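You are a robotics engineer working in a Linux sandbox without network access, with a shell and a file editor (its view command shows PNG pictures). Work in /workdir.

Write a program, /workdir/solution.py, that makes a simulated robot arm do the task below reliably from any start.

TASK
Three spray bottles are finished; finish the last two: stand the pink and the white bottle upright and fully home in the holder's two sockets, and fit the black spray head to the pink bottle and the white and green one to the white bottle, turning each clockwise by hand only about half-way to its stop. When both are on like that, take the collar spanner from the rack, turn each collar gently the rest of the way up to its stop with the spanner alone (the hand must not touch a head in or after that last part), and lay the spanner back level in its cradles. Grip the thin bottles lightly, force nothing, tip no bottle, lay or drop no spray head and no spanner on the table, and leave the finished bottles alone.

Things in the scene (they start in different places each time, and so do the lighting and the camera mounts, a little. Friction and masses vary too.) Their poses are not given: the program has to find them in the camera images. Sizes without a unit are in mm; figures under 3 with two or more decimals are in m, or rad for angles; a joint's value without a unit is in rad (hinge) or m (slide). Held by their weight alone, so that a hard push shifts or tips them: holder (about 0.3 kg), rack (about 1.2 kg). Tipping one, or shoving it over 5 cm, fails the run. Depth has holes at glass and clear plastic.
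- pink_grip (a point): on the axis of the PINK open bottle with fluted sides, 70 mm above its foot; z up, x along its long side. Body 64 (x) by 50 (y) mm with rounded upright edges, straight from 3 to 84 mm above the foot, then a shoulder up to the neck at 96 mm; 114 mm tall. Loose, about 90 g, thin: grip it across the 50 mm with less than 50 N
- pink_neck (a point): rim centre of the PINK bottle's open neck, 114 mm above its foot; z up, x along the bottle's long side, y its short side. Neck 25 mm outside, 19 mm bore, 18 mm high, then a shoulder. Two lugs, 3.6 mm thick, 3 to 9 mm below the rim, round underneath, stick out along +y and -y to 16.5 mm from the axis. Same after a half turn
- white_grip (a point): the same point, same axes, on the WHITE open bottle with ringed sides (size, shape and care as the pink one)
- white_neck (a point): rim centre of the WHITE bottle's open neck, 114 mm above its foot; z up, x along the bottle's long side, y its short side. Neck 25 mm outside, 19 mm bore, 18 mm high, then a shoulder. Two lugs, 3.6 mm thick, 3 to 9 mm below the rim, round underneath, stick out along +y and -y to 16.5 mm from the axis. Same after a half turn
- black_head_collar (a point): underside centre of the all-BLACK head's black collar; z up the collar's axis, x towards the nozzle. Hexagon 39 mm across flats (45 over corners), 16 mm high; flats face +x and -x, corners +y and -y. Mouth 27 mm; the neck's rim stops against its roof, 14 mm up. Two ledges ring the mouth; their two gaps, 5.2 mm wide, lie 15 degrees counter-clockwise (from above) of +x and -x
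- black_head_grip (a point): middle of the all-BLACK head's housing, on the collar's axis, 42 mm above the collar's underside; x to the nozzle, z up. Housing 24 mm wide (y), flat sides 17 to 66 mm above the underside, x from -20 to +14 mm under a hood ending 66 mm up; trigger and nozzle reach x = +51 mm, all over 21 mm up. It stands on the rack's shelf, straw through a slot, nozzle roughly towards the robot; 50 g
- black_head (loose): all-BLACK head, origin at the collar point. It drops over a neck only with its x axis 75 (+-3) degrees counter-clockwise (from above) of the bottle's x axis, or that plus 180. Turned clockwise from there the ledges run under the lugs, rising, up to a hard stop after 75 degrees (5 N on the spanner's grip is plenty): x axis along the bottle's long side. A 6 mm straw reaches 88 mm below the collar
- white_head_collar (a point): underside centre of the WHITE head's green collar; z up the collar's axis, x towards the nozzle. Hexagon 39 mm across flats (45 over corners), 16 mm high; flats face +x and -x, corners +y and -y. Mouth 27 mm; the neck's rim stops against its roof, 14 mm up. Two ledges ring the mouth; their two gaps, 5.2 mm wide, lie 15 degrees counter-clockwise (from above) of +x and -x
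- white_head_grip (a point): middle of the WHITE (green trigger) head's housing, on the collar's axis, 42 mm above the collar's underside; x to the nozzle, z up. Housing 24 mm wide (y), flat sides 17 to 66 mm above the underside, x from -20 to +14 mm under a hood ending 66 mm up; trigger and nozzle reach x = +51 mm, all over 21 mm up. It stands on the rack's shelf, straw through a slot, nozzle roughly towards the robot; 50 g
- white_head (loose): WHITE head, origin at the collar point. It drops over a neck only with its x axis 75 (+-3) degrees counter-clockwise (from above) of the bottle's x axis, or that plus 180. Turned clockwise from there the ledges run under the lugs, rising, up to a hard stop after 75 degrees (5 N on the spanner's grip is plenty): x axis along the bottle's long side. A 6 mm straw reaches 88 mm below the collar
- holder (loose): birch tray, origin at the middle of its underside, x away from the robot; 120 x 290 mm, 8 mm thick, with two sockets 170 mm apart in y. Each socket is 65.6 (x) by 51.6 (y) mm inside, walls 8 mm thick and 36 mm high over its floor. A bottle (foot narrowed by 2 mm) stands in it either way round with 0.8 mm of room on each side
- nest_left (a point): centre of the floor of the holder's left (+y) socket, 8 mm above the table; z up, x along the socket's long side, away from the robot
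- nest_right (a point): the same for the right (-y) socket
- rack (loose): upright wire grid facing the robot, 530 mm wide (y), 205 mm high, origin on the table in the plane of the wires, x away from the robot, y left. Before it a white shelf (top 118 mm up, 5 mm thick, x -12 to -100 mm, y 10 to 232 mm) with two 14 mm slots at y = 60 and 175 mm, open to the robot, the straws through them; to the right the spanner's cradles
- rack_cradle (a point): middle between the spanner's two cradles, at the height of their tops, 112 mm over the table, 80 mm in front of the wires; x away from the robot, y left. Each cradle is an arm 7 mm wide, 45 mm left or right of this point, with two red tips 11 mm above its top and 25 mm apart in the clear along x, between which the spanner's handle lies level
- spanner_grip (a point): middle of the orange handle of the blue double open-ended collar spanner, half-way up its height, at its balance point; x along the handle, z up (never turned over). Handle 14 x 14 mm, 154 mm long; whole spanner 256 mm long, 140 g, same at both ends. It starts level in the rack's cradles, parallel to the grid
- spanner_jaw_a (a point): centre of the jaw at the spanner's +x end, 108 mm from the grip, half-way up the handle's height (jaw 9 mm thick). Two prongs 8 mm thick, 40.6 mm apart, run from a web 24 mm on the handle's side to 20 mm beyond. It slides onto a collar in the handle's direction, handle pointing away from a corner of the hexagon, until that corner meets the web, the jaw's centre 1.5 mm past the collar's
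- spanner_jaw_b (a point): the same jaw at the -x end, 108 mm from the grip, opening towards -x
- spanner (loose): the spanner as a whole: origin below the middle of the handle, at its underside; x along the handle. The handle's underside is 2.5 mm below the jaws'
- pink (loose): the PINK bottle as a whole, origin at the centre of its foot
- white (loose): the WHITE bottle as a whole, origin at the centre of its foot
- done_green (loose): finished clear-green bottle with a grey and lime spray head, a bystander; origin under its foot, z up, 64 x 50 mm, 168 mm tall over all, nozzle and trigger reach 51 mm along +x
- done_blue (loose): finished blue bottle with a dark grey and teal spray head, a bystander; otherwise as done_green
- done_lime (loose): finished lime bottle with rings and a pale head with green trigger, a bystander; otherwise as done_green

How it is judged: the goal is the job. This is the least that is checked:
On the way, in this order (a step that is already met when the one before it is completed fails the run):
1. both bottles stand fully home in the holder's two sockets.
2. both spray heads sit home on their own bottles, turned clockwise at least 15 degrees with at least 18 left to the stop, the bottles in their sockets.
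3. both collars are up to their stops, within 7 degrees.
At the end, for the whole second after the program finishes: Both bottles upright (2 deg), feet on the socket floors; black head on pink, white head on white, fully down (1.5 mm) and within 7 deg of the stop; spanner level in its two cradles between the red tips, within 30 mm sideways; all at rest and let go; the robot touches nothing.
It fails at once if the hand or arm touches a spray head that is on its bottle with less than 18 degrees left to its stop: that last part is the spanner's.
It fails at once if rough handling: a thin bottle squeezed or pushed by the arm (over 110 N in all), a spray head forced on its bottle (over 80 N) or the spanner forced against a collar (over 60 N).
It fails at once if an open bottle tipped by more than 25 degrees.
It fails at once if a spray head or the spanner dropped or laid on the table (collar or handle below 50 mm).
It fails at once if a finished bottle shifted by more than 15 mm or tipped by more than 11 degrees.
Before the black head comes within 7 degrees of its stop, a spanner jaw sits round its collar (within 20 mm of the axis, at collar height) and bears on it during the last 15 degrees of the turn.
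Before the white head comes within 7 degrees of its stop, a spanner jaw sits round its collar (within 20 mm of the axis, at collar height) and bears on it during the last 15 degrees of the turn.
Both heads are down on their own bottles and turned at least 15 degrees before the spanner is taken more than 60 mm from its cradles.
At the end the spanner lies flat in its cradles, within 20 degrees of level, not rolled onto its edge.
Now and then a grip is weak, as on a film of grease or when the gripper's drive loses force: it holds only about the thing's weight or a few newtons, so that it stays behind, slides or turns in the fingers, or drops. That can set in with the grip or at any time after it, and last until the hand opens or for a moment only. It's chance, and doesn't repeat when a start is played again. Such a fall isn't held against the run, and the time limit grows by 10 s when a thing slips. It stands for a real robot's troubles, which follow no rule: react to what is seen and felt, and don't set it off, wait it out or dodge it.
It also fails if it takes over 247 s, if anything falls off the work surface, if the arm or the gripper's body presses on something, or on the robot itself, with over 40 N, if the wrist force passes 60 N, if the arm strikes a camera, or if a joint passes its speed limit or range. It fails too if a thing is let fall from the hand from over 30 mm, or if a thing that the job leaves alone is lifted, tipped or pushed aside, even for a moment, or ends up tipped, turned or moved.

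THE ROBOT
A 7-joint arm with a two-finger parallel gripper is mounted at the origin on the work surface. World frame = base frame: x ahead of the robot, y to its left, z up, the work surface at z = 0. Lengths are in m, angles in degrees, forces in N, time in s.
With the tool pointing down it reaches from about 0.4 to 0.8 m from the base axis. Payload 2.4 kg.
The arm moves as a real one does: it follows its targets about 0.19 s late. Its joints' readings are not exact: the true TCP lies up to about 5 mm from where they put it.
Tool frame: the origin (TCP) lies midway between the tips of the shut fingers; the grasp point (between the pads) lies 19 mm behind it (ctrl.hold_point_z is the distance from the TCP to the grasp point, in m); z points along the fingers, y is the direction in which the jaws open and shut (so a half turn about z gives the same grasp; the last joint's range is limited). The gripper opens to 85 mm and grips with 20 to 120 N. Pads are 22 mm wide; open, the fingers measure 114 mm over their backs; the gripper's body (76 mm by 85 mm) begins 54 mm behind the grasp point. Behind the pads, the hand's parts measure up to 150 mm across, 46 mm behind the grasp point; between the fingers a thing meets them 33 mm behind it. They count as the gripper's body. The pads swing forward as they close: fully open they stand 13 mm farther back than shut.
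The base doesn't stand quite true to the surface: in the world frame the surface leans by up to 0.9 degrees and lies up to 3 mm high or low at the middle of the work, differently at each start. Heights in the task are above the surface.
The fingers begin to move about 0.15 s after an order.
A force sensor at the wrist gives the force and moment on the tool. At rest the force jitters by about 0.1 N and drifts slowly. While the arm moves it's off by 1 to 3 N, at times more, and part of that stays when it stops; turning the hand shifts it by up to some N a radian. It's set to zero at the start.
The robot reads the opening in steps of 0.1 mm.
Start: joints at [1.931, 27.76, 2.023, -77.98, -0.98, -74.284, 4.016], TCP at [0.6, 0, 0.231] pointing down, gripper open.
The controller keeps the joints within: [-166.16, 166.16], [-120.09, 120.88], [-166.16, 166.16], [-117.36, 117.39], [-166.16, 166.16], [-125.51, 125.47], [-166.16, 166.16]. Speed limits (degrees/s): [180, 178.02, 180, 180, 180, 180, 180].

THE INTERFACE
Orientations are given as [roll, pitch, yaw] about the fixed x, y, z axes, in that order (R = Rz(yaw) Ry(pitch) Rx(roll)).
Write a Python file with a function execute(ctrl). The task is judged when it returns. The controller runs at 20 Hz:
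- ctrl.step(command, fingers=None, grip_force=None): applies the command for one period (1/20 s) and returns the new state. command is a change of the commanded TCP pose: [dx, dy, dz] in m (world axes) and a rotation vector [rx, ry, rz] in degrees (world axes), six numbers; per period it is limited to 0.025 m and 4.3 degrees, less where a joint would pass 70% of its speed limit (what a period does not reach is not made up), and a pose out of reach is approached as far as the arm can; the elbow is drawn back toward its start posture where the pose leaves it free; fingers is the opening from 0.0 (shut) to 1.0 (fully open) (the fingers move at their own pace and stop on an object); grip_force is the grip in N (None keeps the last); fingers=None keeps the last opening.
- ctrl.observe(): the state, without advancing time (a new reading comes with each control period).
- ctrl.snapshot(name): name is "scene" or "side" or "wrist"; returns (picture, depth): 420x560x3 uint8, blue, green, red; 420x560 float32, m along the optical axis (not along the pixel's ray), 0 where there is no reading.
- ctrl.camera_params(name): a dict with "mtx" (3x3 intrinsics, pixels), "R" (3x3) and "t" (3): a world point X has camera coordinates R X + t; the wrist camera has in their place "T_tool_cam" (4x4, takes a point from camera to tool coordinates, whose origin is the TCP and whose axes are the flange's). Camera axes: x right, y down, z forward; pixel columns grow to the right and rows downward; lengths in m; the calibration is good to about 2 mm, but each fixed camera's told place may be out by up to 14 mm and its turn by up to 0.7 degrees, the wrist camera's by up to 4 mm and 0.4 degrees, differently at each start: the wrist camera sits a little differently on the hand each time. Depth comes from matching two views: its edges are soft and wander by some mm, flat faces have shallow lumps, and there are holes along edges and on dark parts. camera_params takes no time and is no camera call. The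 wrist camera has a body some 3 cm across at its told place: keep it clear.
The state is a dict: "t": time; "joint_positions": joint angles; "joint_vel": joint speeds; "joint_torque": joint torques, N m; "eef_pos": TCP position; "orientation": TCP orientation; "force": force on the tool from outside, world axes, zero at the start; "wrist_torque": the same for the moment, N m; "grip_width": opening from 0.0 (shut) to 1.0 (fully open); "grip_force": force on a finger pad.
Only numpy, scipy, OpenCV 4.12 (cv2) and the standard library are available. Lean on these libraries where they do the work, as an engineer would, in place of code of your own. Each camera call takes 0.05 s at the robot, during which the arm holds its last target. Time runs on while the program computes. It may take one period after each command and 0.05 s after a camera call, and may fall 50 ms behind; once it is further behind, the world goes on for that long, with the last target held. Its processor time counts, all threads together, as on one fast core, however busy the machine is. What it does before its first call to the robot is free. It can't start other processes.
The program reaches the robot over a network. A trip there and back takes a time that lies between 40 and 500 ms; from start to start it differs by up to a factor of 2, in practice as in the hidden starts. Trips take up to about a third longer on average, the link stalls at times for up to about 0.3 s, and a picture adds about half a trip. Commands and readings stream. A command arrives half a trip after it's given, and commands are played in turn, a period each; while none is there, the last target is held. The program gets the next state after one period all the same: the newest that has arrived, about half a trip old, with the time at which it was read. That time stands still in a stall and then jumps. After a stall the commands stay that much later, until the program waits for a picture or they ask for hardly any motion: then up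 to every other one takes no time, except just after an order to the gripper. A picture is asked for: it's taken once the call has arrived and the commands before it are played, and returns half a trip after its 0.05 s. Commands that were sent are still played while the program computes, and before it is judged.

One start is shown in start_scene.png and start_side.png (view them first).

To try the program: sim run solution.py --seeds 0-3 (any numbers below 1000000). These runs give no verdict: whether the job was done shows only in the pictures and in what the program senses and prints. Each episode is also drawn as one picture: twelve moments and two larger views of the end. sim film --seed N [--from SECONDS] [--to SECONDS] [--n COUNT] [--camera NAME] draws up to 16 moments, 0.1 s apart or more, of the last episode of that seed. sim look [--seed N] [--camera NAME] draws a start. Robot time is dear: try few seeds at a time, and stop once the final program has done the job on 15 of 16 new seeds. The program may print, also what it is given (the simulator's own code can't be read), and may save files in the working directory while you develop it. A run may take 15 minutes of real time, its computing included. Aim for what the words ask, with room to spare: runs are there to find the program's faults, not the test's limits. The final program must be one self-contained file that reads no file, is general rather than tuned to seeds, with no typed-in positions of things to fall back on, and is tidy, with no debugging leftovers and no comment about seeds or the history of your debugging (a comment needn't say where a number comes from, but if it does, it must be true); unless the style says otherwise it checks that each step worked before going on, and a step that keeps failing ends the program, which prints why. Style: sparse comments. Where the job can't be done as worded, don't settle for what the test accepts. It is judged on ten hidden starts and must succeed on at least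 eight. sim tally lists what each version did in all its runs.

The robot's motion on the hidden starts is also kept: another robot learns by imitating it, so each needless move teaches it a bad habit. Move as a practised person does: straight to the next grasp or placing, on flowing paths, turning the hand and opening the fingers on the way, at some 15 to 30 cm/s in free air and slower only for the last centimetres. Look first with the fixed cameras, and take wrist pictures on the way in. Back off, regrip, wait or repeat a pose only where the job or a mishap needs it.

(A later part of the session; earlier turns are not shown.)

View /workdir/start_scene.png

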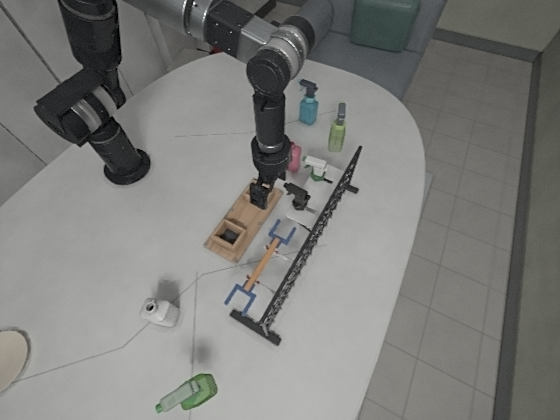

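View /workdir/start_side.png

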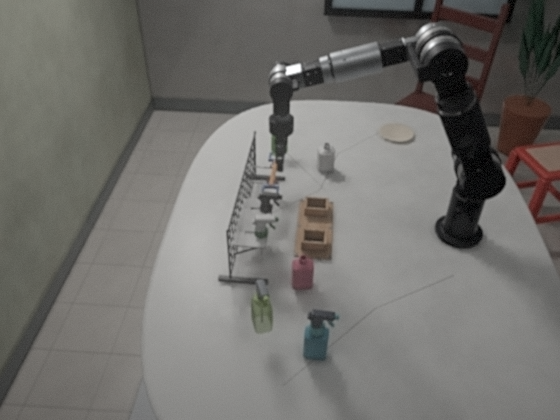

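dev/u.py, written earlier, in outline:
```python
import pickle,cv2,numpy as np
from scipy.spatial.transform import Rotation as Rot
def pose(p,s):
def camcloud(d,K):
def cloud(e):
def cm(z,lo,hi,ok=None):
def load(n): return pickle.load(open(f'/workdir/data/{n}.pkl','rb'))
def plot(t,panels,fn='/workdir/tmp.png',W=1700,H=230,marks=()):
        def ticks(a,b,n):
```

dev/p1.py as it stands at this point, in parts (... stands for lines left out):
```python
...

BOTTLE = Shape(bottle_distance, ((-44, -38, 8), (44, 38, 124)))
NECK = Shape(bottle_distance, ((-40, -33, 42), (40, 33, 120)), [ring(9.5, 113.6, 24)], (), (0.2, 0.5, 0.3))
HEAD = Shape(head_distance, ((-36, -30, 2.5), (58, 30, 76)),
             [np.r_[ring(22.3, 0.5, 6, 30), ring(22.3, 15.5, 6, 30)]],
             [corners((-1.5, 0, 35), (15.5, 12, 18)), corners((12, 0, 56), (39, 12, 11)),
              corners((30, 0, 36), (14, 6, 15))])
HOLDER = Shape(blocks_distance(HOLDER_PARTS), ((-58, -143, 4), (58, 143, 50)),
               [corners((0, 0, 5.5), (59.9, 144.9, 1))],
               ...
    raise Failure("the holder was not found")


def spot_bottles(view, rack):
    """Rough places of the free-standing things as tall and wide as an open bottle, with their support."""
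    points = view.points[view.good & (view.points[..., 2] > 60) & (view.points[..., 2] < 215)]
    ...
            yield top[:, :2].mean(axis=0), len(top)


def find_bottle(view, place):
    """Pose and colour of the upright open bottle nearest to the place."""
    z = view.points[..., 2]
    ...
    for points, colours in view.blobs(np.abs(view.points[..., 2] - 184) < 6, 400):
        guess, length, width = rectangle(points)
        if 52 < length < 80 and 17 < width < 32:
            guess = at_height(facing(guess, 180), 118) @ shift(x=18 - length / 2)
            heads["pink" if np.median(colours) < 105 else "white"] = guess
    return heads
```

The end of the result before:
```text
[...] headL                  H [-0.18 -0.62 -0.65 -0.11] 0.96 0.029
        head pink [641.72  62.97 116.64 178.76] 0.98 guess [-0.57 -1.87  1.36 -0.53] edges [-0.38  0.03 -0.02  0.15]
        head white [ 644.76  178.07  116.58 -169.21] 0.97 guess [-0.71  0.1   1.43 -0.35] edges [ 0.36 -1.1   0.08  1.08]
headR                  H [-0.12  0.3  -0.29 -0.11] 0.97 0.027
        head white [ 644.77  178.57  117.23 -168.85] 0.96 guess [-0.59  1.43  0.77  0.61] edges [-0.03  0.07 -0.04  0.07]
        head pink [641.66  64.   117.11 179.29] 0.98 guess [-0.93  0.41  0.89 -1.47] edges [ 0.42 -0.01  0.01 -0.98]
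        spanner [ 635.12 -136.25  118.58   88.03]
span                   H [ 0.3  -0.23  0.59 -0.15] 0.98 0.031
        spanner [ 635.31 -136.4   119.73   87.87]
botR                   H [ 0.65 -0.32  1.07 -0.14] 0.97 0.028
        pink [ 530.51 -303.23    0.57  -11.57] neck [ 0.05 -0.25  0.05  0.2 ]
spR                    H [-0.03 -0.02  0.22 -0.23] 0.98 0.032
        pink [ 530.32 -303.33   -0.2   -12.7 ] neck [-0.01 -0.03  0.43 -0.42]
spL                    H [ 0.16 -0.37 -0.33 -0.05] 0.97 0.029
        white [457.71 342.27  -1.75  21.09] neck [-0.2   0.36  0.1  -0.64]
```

```bash
cd /workdir; python3 - <<'E'
s=open('dev/p1.py').read()
a=s.index('def spot_bottles');b=s.index('def find_bottle')
s=s[:a]+'''def spot_bottles(views, rack):
    """Rough places of the free-standing things as tall and wide as an open bottle, likeliest first."""
    spots = []
    for view in views:
        mask = view.good & (view.points[..., 2] > 60) & (view.points[..., 2] < 215)
        points, area = view.points[mask], (view.depth[mask] / view.matrix[0, 0]) ** 2
        x, y, z = apply(inv(rack), points).T
        free = (np.abs(np.hypot(*points.T[:2]) - 600) < 280) & ((np.abs(x - 40) > 85) | (np.abs(y - 130) > 290))
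        points, area, z = points[free, :2], area[free], points[free, 2]
        density = np.histogram2d(*points.T, 180, [(-900, 900)] * 2, weights=area * (z < 125))[0]
        density = ndimage.gaussian_filter(density, 1.5)
        for cell in np.argwhere((density == ndimage.maximum_filter(density, 9)) & (density > 10)):
            near = np.linalg.norm(points - (cell * 10 - 895), axis=1) < 52
            if np.sum(near & (z > 82)) > 25 and np.sum(near & (z > 140)) < 8:
                place, support = points[near & (z > 82)].mean(axis=0), area[near & (z < 95)].sum()
                same = [spot for spot in spots if np.linalg.norm(spot[0] - place) < 65]
                if same:
                    same[0][:] = (2 * same[0][0] + place) / 3, same[0][1] + support
                else:
                    spots.append([place, support])
    return [place for place, _ in sorted(spots, key=lambda spot: -spot[1])]


'''+s[b:]
s=s.replace('''HEAD = Shape(head_distance, ((-36, -30, 2.5), (58, 30, 76)),
             [np.r_[ring(22.3, 0.5, 6, 30), ring(22.3, 15.5, 6, 30)]],
             [corners((-1.5, 0, 35), (15.5, 12, 18)), corners((12, 0, 56), (39, 12, 11)),
              corners((30, 0, 36), (14, 6, 15))])''','HEAD = Shape(head_distance, ((-36, -30, 2.5), (58, 30, 76)))')
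s=s.replace("shift(x=18 - length / 2)","shift(x=18.7 - length / 2)")
open('dev/p1.py','w').write(s)
E
cat > dev/p2.py <<'E'


# ---------------------------------------------------------------- motion

PERIOD = 0.05
STROKE = 85.4
FAST, BRISK, SLOW, CREEP = 260, 130, 45, 16
TURN_RATE = 72
DOWN = twist([0, 0, 0, 180, 0, 0])
LEVER = np.array([1, 1, 1, 2, 2, 2.0])


class Arm:
    """Smooth moves, guarded moves and pictures, in the levelled frame."""

    def __init__(self, ctrl):
        self.ctrl = ctrl
        self.level = np.eye(4)
        self.states = deque([ctrl.observe()], 5)
        self.fingers = self.grip = None
        self.trim = np.zeros(6)
        camera = ctrl.camera_params("wrist")
        self.matrix, mount = camera["mtx"], camera["T_tool_cam"]
        picture, depth = ctrl.snapshot("wrist")
        self.mount = calibrate(picture, self.matrix, frame(mount[:3, :3], mount[:3, 3] * 1000))
        self.level = table_frame(View(picture, depth, self.matrix, self.pose @ self.mount))
        self.first_view = self.wrist_view(picture, depth)
        self.goal = self.sent = self.pose
        self.trail = deque([self.goal], 16)

    @property
    def pose(self):
        state = self.states[-1]
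        rotation = Rotation.from_euler("xyz", state["orientation"], degrees=True).as_matrix()
        return inv(self.level) @ frame(rotation, np.asarray(state["eef_pos"]) * 1000)

    @property
    def opening(self):
        return self.states[-1]["grip_width"] * STROKE

    def wrench(self, count=2):
        return np.mean([np.r_[state["force"], state["wrist_torque"]] for state in list(self.states)[-count:]], axis=0)

    def set_fingers(self, opening, grip=None):
        self.fingers, self.grip = opening / STROKE, grip

    def error(self, pose):
        here = self.pose
        return np.r_[pose[:3, 3] - here[:3, 3], turn_of(pose[:3, :3] @ here[:3, :3].T)]

    def stray(self):
        """From the arm to the nearest point of the path lately commanded, and that path's length."""
        here, trail = self.pose, np.array(self.trail)
        path = np.c_[trail[:, :3, 3] - here[:3, 3], turn_of(trail[:, :3, :3] @ here[:3, :3].T)] * LEVER
        legs = np.diff(path, axis=0)
        share = np.clip(-np.sum(path[:-1] * legs, axis=1) / (np.sum(legs ** 2, axis=1) + 1e-9), 0, 1)
        nearest = path[:-1] + share[:, None] * legs
        return nearest[np.linalg.norm(nearest, axis=1).argmin()] / LEVER, np.linalg.norm(legs, axis=1).sum()

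    def step(self, goal, trim=True):
        self.goal = goal
        self.trail.append(goal)
        stray, length = self.stray()
        if trim and length < 70:
            self.trim = np.clip(self.trim + 0.07 * np.clip(stray, -1.5, 1.5), -8, 8)
        target = frame(twist(self.trim)[:3, :3] @ goal[:3, :3], goal[:3, 3] + self.trim[:3])
        move, turn = target[:3, 3] - self.sent[:3, 3], turn_of(target[:3, :3] @ self.sent[:3, :3].T)
        scale = 1 / max(1, np.linalg.norm(move) / 20, np.linalg.norm(turn) / 4.2)
        self.sent = frame(twist(np.r_[move, turn] * scale)[:3, :3] @ self.sent[:3, :3], self.sent[:3, 3] + move * scale)
        command = np.r_[self.level[:3, :3] @ move / 1000, self.level[:3, :3] @ turn] * scale
        self.states.append(self.ctrl.step(command, fingers=self.fingers, grip_force=self.grip))
        self.fingers = self.grip = None

    def move(self, *legs, about=np.eye(4), rate=TURN_RATE, stop=None, trim=True):
        """Run through (pose, speed) legs of the tool-fixed frame `about`; False if `stop` cut it short."""
        start = self.goal @ about
        knots = np.array([np.r_[pose[:3, 3], turn_of(pose[:3, :3] @ start[:3, :3].T)] for pose, _ in [(start, 0), *legs]])
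        spans = np.linalg.norm(np.diff(knots, axis=0).reshape(-1, 2, 3), axis=2)
        times = np.cumsum([0, *np.maximum(spans[:, 0] / [speed for _, speed in legs], spans[:, 1] / rate)])
        window = np.hanning(9)[1:-1]
        clock = np.arange(-5, times[-1] / PERIOD + 7) * PERIOD
        path = [np.convolve(np.interp(clock, times, column), window / window.sum(), "valid") for column in knots.T]
        for point in np.transpose(path):
            self.step(frame(twist(point)[:3, :3] @ start[:3, :3], point[:3]) @ inv(about), trim)
            if stop is not None and stop():
                return False
        return True

    def settle(self, within=0.6, limit=1.5, stop=None, trim=True):
        for _ in range(round(limit / PERIOD)):
            if stop is not None and stop():
                return False
            if np.linalg.norm(self.error(self.goal) * LEVER) < within:
                break
            self.step(self.goal, trim)
        return True

    def hold(self, seconds):
        for _ in range(round(seconds / PERIOD)):
            self.step(self.goal, False)

    def press(self, *legs, stop, **options):
        """A guarded move; if the guard trips, the target is drawn back to where the arm is."""
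        if self.move(*legs, stop=stop, **options) and self.settle(0.8, 0.5, stop, False):
            return True
        self.step(self.pose, False)
        return False

    def work_fingers(self, opening, grip=None):
        """Open or close, and wait until the fingers have come to rest."""
        before = self.opening
        self.set_fingers(opening, grip)
        for _ in range(40):
            self.hold(PERIOD)
            last, now = self.states[-2], self.states[-1]
            still = now["t"] > last["t"] and abs(now["grip_width"] - last["grip_width"]) * STROKE < 0.25
            if abs(self.opening - opening) < 3 or (still and abs(self.opening - before) > 2):
                break

    def wrist_view(self, picture, depth):
        view = View(picture, depth, self.matrix, self.pose @ self.mount)
        view.mask_hand(self.pose, self.opening)
        return view

    def look(self, within=0.6):
        self.settle(within)
        picture, depth = self.ctrl.snapshot("wrist")
        self.states.append(self.ctrl.observe())
        return self.wrist_view(picture, depth)

    def survey(self, name):
        camera = self.ctrl.camera_params(name)
        pose = inv(frame(camera["R"], np.asarray(camera["t"]) * 1000))
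        picture, depth = self.ctrl.snapshot(name)
        return View(picture, depth, camera["mtx"], inv(table_frame(View(picture, depth, camera["mtx"], pose))) @ pose)


def between(first, second, share):
    move = second[:3, 3] - first[:3, 3]
    turn = turn_of(second[:3, :3] @ first[:3, :3].T)
    return frame(twist(np.r_[move, turn] * share)[:3, :3] @ first[:3, :3], first[:3, 3] + move * share)


def arch(start, end, clear, top, early=0.25, late=0.8):
    """Legs that rise straight to `clear`, then swing over at the height `top` to the end."""
    legs = [(at_height(start, clear), FAST)] if start[2, 3] < clear else []
    for share in (early, late):
        via = between(start, end, share)
        legs.append((at_height(via, max(top, via[2, 3])), FAST))
    return [*legs, (end, FAST)]


# ---------------------------------------------------------------- the job

BOTTLE_GRASP = shift(z=58) @ DOWN
HEAD_GRASP = shift(x=-1, z=24, yaw=180) @ DOWN
SPANNER_GRASP = shift(z=-14) @ DOWN
SOCKETS = {1: shift(0, 85, 8), -1: shift(0, -85, 8)}
COLLAR_HOME = 100
ENTRY_ANGLE = 75
HAND_TURN = {1: 41, -1: 38}
JAW = 108
STANDOFF = 40
IN_HAND = (5, 0.3, 5, 0.3, 4, 0.3)


def say(arm, *a):
    print("%6.1f" % arm.states[-1]["t"], *[np.round(x, 2) if isinstance(x, (np.ndarray, float)) else x for x in a])


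def d(T):
    return np.r_[T[:3, 3], turn_of((inv(upright(T)) @ T)[:3, :3])[:2], yaw_of(T)]


class Job:
    def __init__(self, ctrl):
        self.arm = arm = Arm(ctrl)
        view = arm.first_view
        self.holder, self.heads, self.spanner = find_holder(view), find_heads(view), find_spanner(view)
        self.rack = facing(upright(self.spanner), 90) @ shift(yaw=-90)
        self.spots = spot_bottles([arm.survey("scene"), arm.survey("side")], self.rack)
        self.sides, self.bottles = {}, {}
        say(arm, "holder", d(self.holder), self.spots, list(self.heads))

    def run(self):
        for place in sorted(self.spots[:2], key=lambda place: place[1]):
            self.stand_bottle(place)
        for _ in range(2):
            self.fit_head(min((c for c in self.heads if c in self.bottles and c not in self.done), key=lambda c: self.heads[c][1, 3]))
        self.tighten()

    done = ()

    def track_holder(self, view):
        pose, share = view.fit(HOLDER, self.holder, (2, 2, 2, 0.1, 0.1, 1), (6, 4, 3, 2.5, 2.5), (6, 4, 3, 2))
        say(self.arm, " holder moved", offset(self.holder, pose), share)
        if share > 0.6:
            self.holder = pose

    def stand_bottle(self, place):
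        arm = self.arm
        hover = shift(*place, 175) @ DOWN
        arm.set_fingers(76)
        arm.move(*arch(arm.goal, hover, 135, 175 if arm.goal[2, 3] < 200 else 215, late=0.6))
        bottle, colour = find_bottle(arm.look(2), place)
        say(arm, colour, d(bottle))
        grasp = facing(bottle, 0) @ BOTTLE_GRASP
        arm.move((at_height(grasp, 128), FAST), (raised(grasp, 10), FAST), (grasp, BRISK))
        arm.settle(2)
        arm.work_fingers(0, 28)
        say(arm, " grip", arm.opening, arm.states[-1]["grip_force"])
        held = inv(BOTTLE_GRASP)
        side = 1 if apply(inv(self.holder), bottle[:3, 3])[1] > 0 else -1
        hover = raised(self.holder @ SOCKETS[side], 50) @ inv(held)
        arm.move(*arch(arm.goal, hover, 85, 130, 0.35, 0.75))
        view = arm.look()
        self.track_holder(view)
        seen, share = view.fit(BOTTLE, arm.pose @ held, IN_HAND)
        say(arm, " in hand", offset(arm.pose @ held, seen), share, arm.wrench(4))
        held = inv(arm.pose) @ seen
        home = self.holder @ SOCKETS[side]
        zero = arm.wrench(4)
        ok = arm.press((raised(home, 42), SLOW), (raised(home, 31), 25), (raised(home, 5), 70), (raised(home, -0.3), CREEP), about=held,
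                       stop=lambda: arm.wrench()[2] - zero[2] > 5)
        view = arm.look()
        seen, share = view.fit(BOTTLE, arm.pose @ held, IN_HAND)
        say(arm, " seated", ok, offset(home, seen), offset(arm.pose @ held, seen), share, arm.wrench(2) - zero)
        self.sides[colour], self.bottles[colour] = side, seen
        arm.work_fingers(68)

    def fit_head(self, colour):
        arm = self.arm
        side = self.sides[colour]
        hover = at_height(self.heads[colour] @ HEAD_GRASP, 222)
        arm.set_fingers(52) if arm.opening < 55 else None
        arm.move(*arch(arm.goal, hover, 135 if not self.done else 185, 208, 0.4))
        view = arm.look(2)
        self.heads.update({c: h for c, h in find_heads(view).items() if c not in self.done})
        head, share = view.fit(HEAD, self.heads[colour], STANDING)
        say(arm, colour, "head", d(head), share)
        grasp = head @ HEAD_GRASP
        arm.set_fingers(46)
        arm.move((at_height(grasp, 195), FAST), (raised(grasp, 8), 200), (grasp, BRISK))
        arm.settle(1.5)
        arm.work_fingers(0, 40)
        say(arm, " grip", arm.opening, arm.states[-1]["grip_force"])
        held = inv(HEAD_GRASP)
        bottle = facing(self.bottles[colour], 180)
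        hover = bottle @ shift(z=214, yaw=ENTRY_ANGLE)
        out = shift(*(-42 * self.rack[:3, 0])) @ head
        arm.move((raised(head, 22), BRISK), (raised(out, 70), FAST), (at_height(between(out, hover, 0.4), 232), FAST), (hover, FAST), about=held)
        view = arm.look()
        seen, share = view.fit(HEAD, arm.pose @ held, IN_HAND)
        say(arm, " in hand", offset(arm.pose @ held, seen), share, arm.wrench(4))
        held = inv(arm.pose) @ seen
        self.track_holder(view)
        neck, share = view.fit(NECK, bottle, (2, 2, 1, 0.15, 0.15, 1), (5, 3, 3, 2.5, 2.5), (3, 2, 2))
        say(arm, " neck", offset(bottle, neck), share, offset(facing(self.holder @ SOCKETS[side], 180), neck))
        bottle = neck
        home = bottle @ shift(z=COLLAR_HOME, yaw=ENTRY_ANGLE)
        zero = arm.wrench(4)
        stop = lambda: arm.wrench()[2] - zero[2] > 5
        ok = arm.press((raised(home, 104), SLOW), (raised(home, 34), 150), (raised(home, 22), SLOW), (raised(home, -0.2), CREEP), about=held, stop=stop)
        say(arm, " down", ok, offset(home, arm.pose @ held), arm.wrench(2) - zero)
        if offset(home, arm.pose @ held)[2] > 1.5:
            arm.look()
            raise Failure("stuck")
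        arm.move((home @ shift(yaw=-HAND_TURN[side]), SLOW), about=held, rate=40)
        view = arm.look()
        seen, share = view.fit(HEAD, arm.pose @ held, IN_HAND)
        say(arm, " turned", offset(bottle, seen), offset(arm.pose @ held, seen), share, arm.wrench(2) - zero)
        self.heads[colour], self.bottles[colour] = seen, bottle
        self.done += (colour,)
        arm.work_fingers(44)

    def tighten(self):
        arm = self.arm
        spanner = facing(self.spanner, -90)
        hover = at_height(spanner @ SPANNER_GRASP, 190)
        arm.move(*arch(arm.goal, hover, 185, 205))
        view = arm.look(2)
        spanner, share = view.fit(SPANNER, spanner, (10, 10, 3, 0.5, 0.5, 5))
        say(arm, "spanner", d(spanner), share)
        grasp = spanner @ SPANNER_GRASP
        arm.set_fingers(36)
        arm.move((at_height(grasp, 150), FAST), (raised(grasp, 8), 200), (grasp, BRISK))
        arm.settle(1.5)
        arm.work_fingers(0, 70)
        say(arm, " grip", arm.opening, arm.states[-1]["grip_force"])
        held = inv(SPANNER_GRASP)
        for colour in sorted(self.sides, key=self.sides.get):
            side, head = self.sides[colour], self.heads[colour]
            on = lambda head: facing(head @ shift(z=8, yaw=90), -60) @ shift(x=-side * JAW)
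            ready = on(head) @ shift(x=-side * STANDOFF)
            arm.move(*arch(arm.goal @ held, raised(ready, 25), 140, 205 if side > 0 else 150, 0.15, 0.85), about=held)
            view = arm.look()
            seen, share = view.fit(SPANNER, arm.pose @ held, IN_HAND)
            say(arm, " in hand", offset(arm.pose @ held, seen), share, arm.wrench(4))
            held = inv(arm.pose) @ seen
            self.track_holder(view)
            zero = arm.wrench(4)
            stop = lambda: np.linalg.norm((arm.wrench() - zero)[:3]) > 6
            ok = arm.press((ready, BRISK), (on(head) @ shift(x=-side * 20), 25), (on(head), 30), about=held, stop=stop)
            say(arm, " on", ok, arm.wrench(2) - zero)
            if not ok:
                raise Failure("stuck")
            axis = held @ inv(on(head)) @ head
            left = wrap(yaw_of(head) - yaw_of(self.holder), 180)
            ok = arm.press((head @ shift(yaw=-left + 4), SLOW), about=axis, rate=20, stop=stop)
            ok = arm.press((head @ shift(yaw=-left - 12), SLOW), about=axis, rate=6, stop=lambda: abs((arm.wrench() - zero)[5]) > 0.4)
            say(arm, " turned", ok, left, offset(head, arm.pose @ axis), arm.wrench(2) - zero)
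            end = arm.goal @ axis @ shift(yaw=4) @ inv(axis) @ held
            arm.move((end, SLOW), (end @ shift(x=-side * STANDOFF), 70), about=held)
        arm.move(*arch(arm.goal @ held, raised(spanner, 30), 140, 205, 0.1, 0.85), about=held)
        view = arm.look()
        seen, share = view.fit(SPANNER, arm.pose @ held, IN_HAND)
        say(arm, " in hand", offset(arm.pose @ held, seen), share, arm.wrench(4))
        held = inv(arm.pose) @ seen
        zero = arm.wrench(4)
        ok = arm.press((raised(spanner, 5), 70), (spanner, CREEP), about=held, stop=lambda: arm.wrench()[2] - zero[2] > 5)
        arm.work_fingers(34)
        arm.move((raised(arm.goal, 70), FAST))
        view = arm.look()
        say(arm, "end", ok, offset(spanner, view.fit(SPANNER, spanner, STANDING)[0]))


def execute(ctrl):
    try:
        Job(ctrl).run()
    except Failure as failure:
        print("Stopped:", failure)
E
cat > dev/rec.py <<'E'


import pickle, traceback
_execute = execute
class _Rec:
    def __init__(s, c): s.c=c; s.log=[]; s.shots=[]; s.hold_point_z=c.hold_point_z; s.marks=[]; s.arm=None
    def step(s, command, fingers=None, grip_force=None):
        st=s.c.step(command, fingers=fingers, grip_force=grip_force)
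        a=_arms[-1]; s.log.append((a.goal, a.sent, st, fingers)); return st
    def observe(s): return s.c.observe()
    def camera_params(s, n): return s.c.camera_params(n)
    def snapshot(s, n):
        im,dp=s.c.snapshot(n); s.shots.append((n,(im,dp,s.c.camera_params(n),s.c.observe()))); return im,dp
_arms=[]
_init=Arm.__init__
def _i(self,c): _arms.append(self); _init(self,c)
Arm.__init__=_i
def execute(ctrl):
    r=_Rec(ctrl); np.set_printoptions(suppress=True,linewidth=200)
    try: _execute(r)
    except Exception: print(traceback.format_exc())
    r.snapshot('scene')
    k=int(r.shots[0][1][0].sum())
    pickle.dump(dict(log=r.log,shots=r.shots,level=_arms[-1].level,mount=_arms[-1].mount),open('data/r_%d.pkl'%k,'wb')); print('saved',k)
E
cat > dev/go.sh <<'E'
#!/bin/bash
cd /workdir; cat dev/p1.py dev/p2.py dev/rec.py $2 > dev/run.py
sim run dev/run.py --seeds $1 | tee dev/o.txt
python3 - <<'P'
import re,os
for b in open('dev/o.txt').read().split('\nseed '):
    m=re.search(r'(\d+):.*?saved (\d+)',b,re.S)
    if m: os.rename(f'data/r_{m[2]}.pkl',f'data/r{m[1]}.pkl')
P
E
chmod +x dev/go.sh
cat > dev/v.py <<'E'
import sys;sys.path.insert(0,'dev')
from u import load,plot,cv2,np,Rot
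from p1 import *
np.set_printoptions(precision=2,suppress=True,linewidth=200)
def tool(s): return frame(Rot.from_euler('xyz',s['orientation'],degrees=True).as_matrix(),s['eef_pos']*1e3)
def view(D,k):
    im,d,p,s=D['shots'][k][1];T=inv(D['level'])@tool(s);v=View(im,d,p['mtx'],T@D['mount']);v.mask_hand(T,85.4*s['grip_width']);v.tool=T;return v
def sheet(D,ks=None,fn='tmp2.png',n=4):
    ims=[]
    for k,(nm,e) in enumerate(D['shots']):
        if (ks is None and k>2) or (ks and k in ks):
            im=e[0].copy();cv2.putText(im,'%d t=%.1f'%(k,e[3]['t']),(5,20),0,.7,(0,0,255),2);ims.append(im)
    while len(ims)%n: ims.append(ims[0]*0)
    cv2.imwrite(fn,np.vstack([np.hstack(ims[i:i+n]) for i in range(0,len(ims),n)]))
def curves(D,a,b):
    L=[l for l in D['log'] if a<=l[2]['t']<=b];t=[l[2]['t'] for l in L];g=lambda k:np.array([l[2][k] for l in L])
    M=np.array([inv(D['level'])@tool(l[2]) for l in L]);G=np.array([l[0] for l in L]);S=np.array([l[1] for l in L])
    mk=[(e[3]['t'],str(k)) for k,(n,e) in enumerate(D['shots'])]
    plot(t,[('z',np.c_[M[:,2,3],G[:,2,3]]),('yaw',[[yaw_of(m),yaw_of(x)] for m,x in zip(M,G)]),('err',np.clip(M[:,:3,3]-G[:,:3,3],-2.5,2.5)),('trim',S[:,:3,3]-G[:,:3,3]),('F',g('force')),('M',g('wrist_torque')),('w,grip',np.c_[g('grip_width')*85.4,g('grip_force')])],marks=mk,H=220)
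if __name__=='__main__':
    D=load('r'+sys.argv[1]);sheet(D);curves(D,*(map(float,sys.argv[2:4]) if len(sys.argv)>2 else (0,999)))
E
dev/go.sh 2; python3 dev/v.py 2
```

```text
seed 2: ran (64.22 s, 0.32 s of it while the program computed)
  peaks (forces smoothed over 0.04 s; joint_speed as a share of its limit): {'wrist_N': 28.1, 'joint_speed': 0.5}
  printed:
       0.0 holder [483.02  -9.14  -0.19   0.02  -0.09  -3.31] [array([ 481.54807, -260.70465], dtype=float32), array([496.9203, 318.2666], dtype=float32), array([ 642.4108 , -399.00882], dtype=float32)] ['white']
       2.6 white [ 472.68 -272.94   -0.02    0.04    0.09   14.36]
       4.2  grip 49.5 32.04
       7.1  holder moved [ 0.08  0.54  0.67 -0.05 -0.07 -0.07] 0.99
       7.1  in hand [-1.23  0.04  0.43 -0.05 -0.02 -0.02] 0.99 [ 0.04 -0.29 -1.   -0.01 -0.    0.  ]
       9.2  seated True [-0.04  0.23  0.16 -0.    0.25 -0.02] [-0.38 -0.05  0.01 -0.03  0.29 -0.04] 0.81 [ 0.09  0.81  6.29  0.17  0.2  -0.01]
      12.4 pink [481.12 308.67  -1.26   0.02   0.05  20.69]
      14.1  grip 49.72 29.78
      16.1  holder moved [ 0.06 -0.53 -0.64  0.02 -0.   -0.03] 0.97
      16.1  in hand [ 1.36  0.    0.88 -0.04 -0.07 -0.11] 0.98 [ 0.01  0.18 -0.8  -0.01  0.01 -0.  ]
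      18.5  seated True [-0.07  0.2   0.28  0.05  0.17 -0.11] [-0.2  -0.02  0.01 -0.    0.17 -0.09] 0.82 [-1.74  0.05 10.02 -0.1   0.33  0.02]
      20.9 white head [ 648.44   81.4   117.35    0.05    0.03 -177.88] 0.98
      22.4  grip 23.54 40.25
      25.0  in hand [ 0.34 -0.1   0.4   0.18 -0.    0.06] 0.99 [-0.05  0.3  -0.49 -0.01 -0.01  0.  ]
      25.0  holder moved [ 0.26  1.05 -0.12 -0.03 -0.    0.05] 0.97
      25.0  neck [-0.76  0.02 -1.16 -0.15  0.04 -0.29] 0.96 [-0.36  0.32 -0.24 -0.15 -0.22 -0.33]
      27.9  down False [ 0.08  0.05  0.61  0.01 -0.02  0.02] [-1.48  0.92 11.4   0.16  0.22  0.  ]
      31.1  turned [ -0.36   0.42 100.61   0.13  -0.08  37.01] [ 0.15  0.01  0.12  0.05 -0.14  0.02] 0.99 [-1.75 -1.91 22.96 -0.37  0.29  0.02]
      34.0 pink head [652.92 196.47 117.07   0.02  -0.05 168.75] 0.98
      35.5  grip 23.54 39.94
      38.4  in hand [-0.24 -0.05  2.22  0.08 -0.13  0.02] 0.99 [-0.08  0.38 -0.21 -0.01 -0.01  0.01]
      38.4  holder moved [ 0.75 -0.6   0.09  0.01  0.01 -0.07] 0.95
      38.4  neck [-0.78 -0.28 -0.57 -0.1  -0.   -0.62] 0.93 [ 0.34 -0.02 -0.22 -0.17 -0.16 -0.7 ]
      41.2  down True [ 0.04 -0.03  0.38 -0.01 -0.01  0.  ] [-0.76  0.03  4.01 -0.01  0.11 -0.  ]
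      43.1  turned [ -0.18   0.22 100.2    0.12  -0.01  34.02] [ 0.05  0.02  0.04  0.09 -0.04  0.03] 0.99 [-3.79 -1.17 24.15 -0.21  0.82  0.06]
      46.5 spanner [ 643.94 -117.6   119.51    0.05    0.08  -92.88] 0.9
      48.0  grip 12.65 69.66
      49.9  in hand [-1.18 -0.27  0.57  0.6  -0.39  0.26] 1.0 [-0.1   0.02 -1.4  -0.01 -0.   -0.  ]
      49.9  holder moved [-1.23  0.01  1.2   0.   -0.   -0.28] 0.69
      52.0  on True [-0.1  -0.19  0.27  0.01 -0.    0.02]
      57.5  turned True 37.03 [ -0.42  -0.4    0.04  -0.01   0.01 -48.92] [-1.23  0.01  0.43  0.04  0.12  0.25]
      62.0  in hand [-0.1  -0.01  0.07 -0.18 -0.02 -0.03] 0.97 [-0.66 -0.28 -1.22 -0.05  0.04 -0.03]
      62.0  holder moved [ 0.31 -0.53 -1.32 -0.03  0.06 -0.2 ] 0.88
      62.7  on False [-3.04 -1.03  9.9  -0.79 -0.15 -0.23]
    Stopped: stuck
    saved 83229026
seed 2 drawn, picture: /workdir/pics/film_39_2.png
1 run
```

View /workdir/tmp2.png

View /workdir/tmp.png

View /workdir/pics/film_39_2.png

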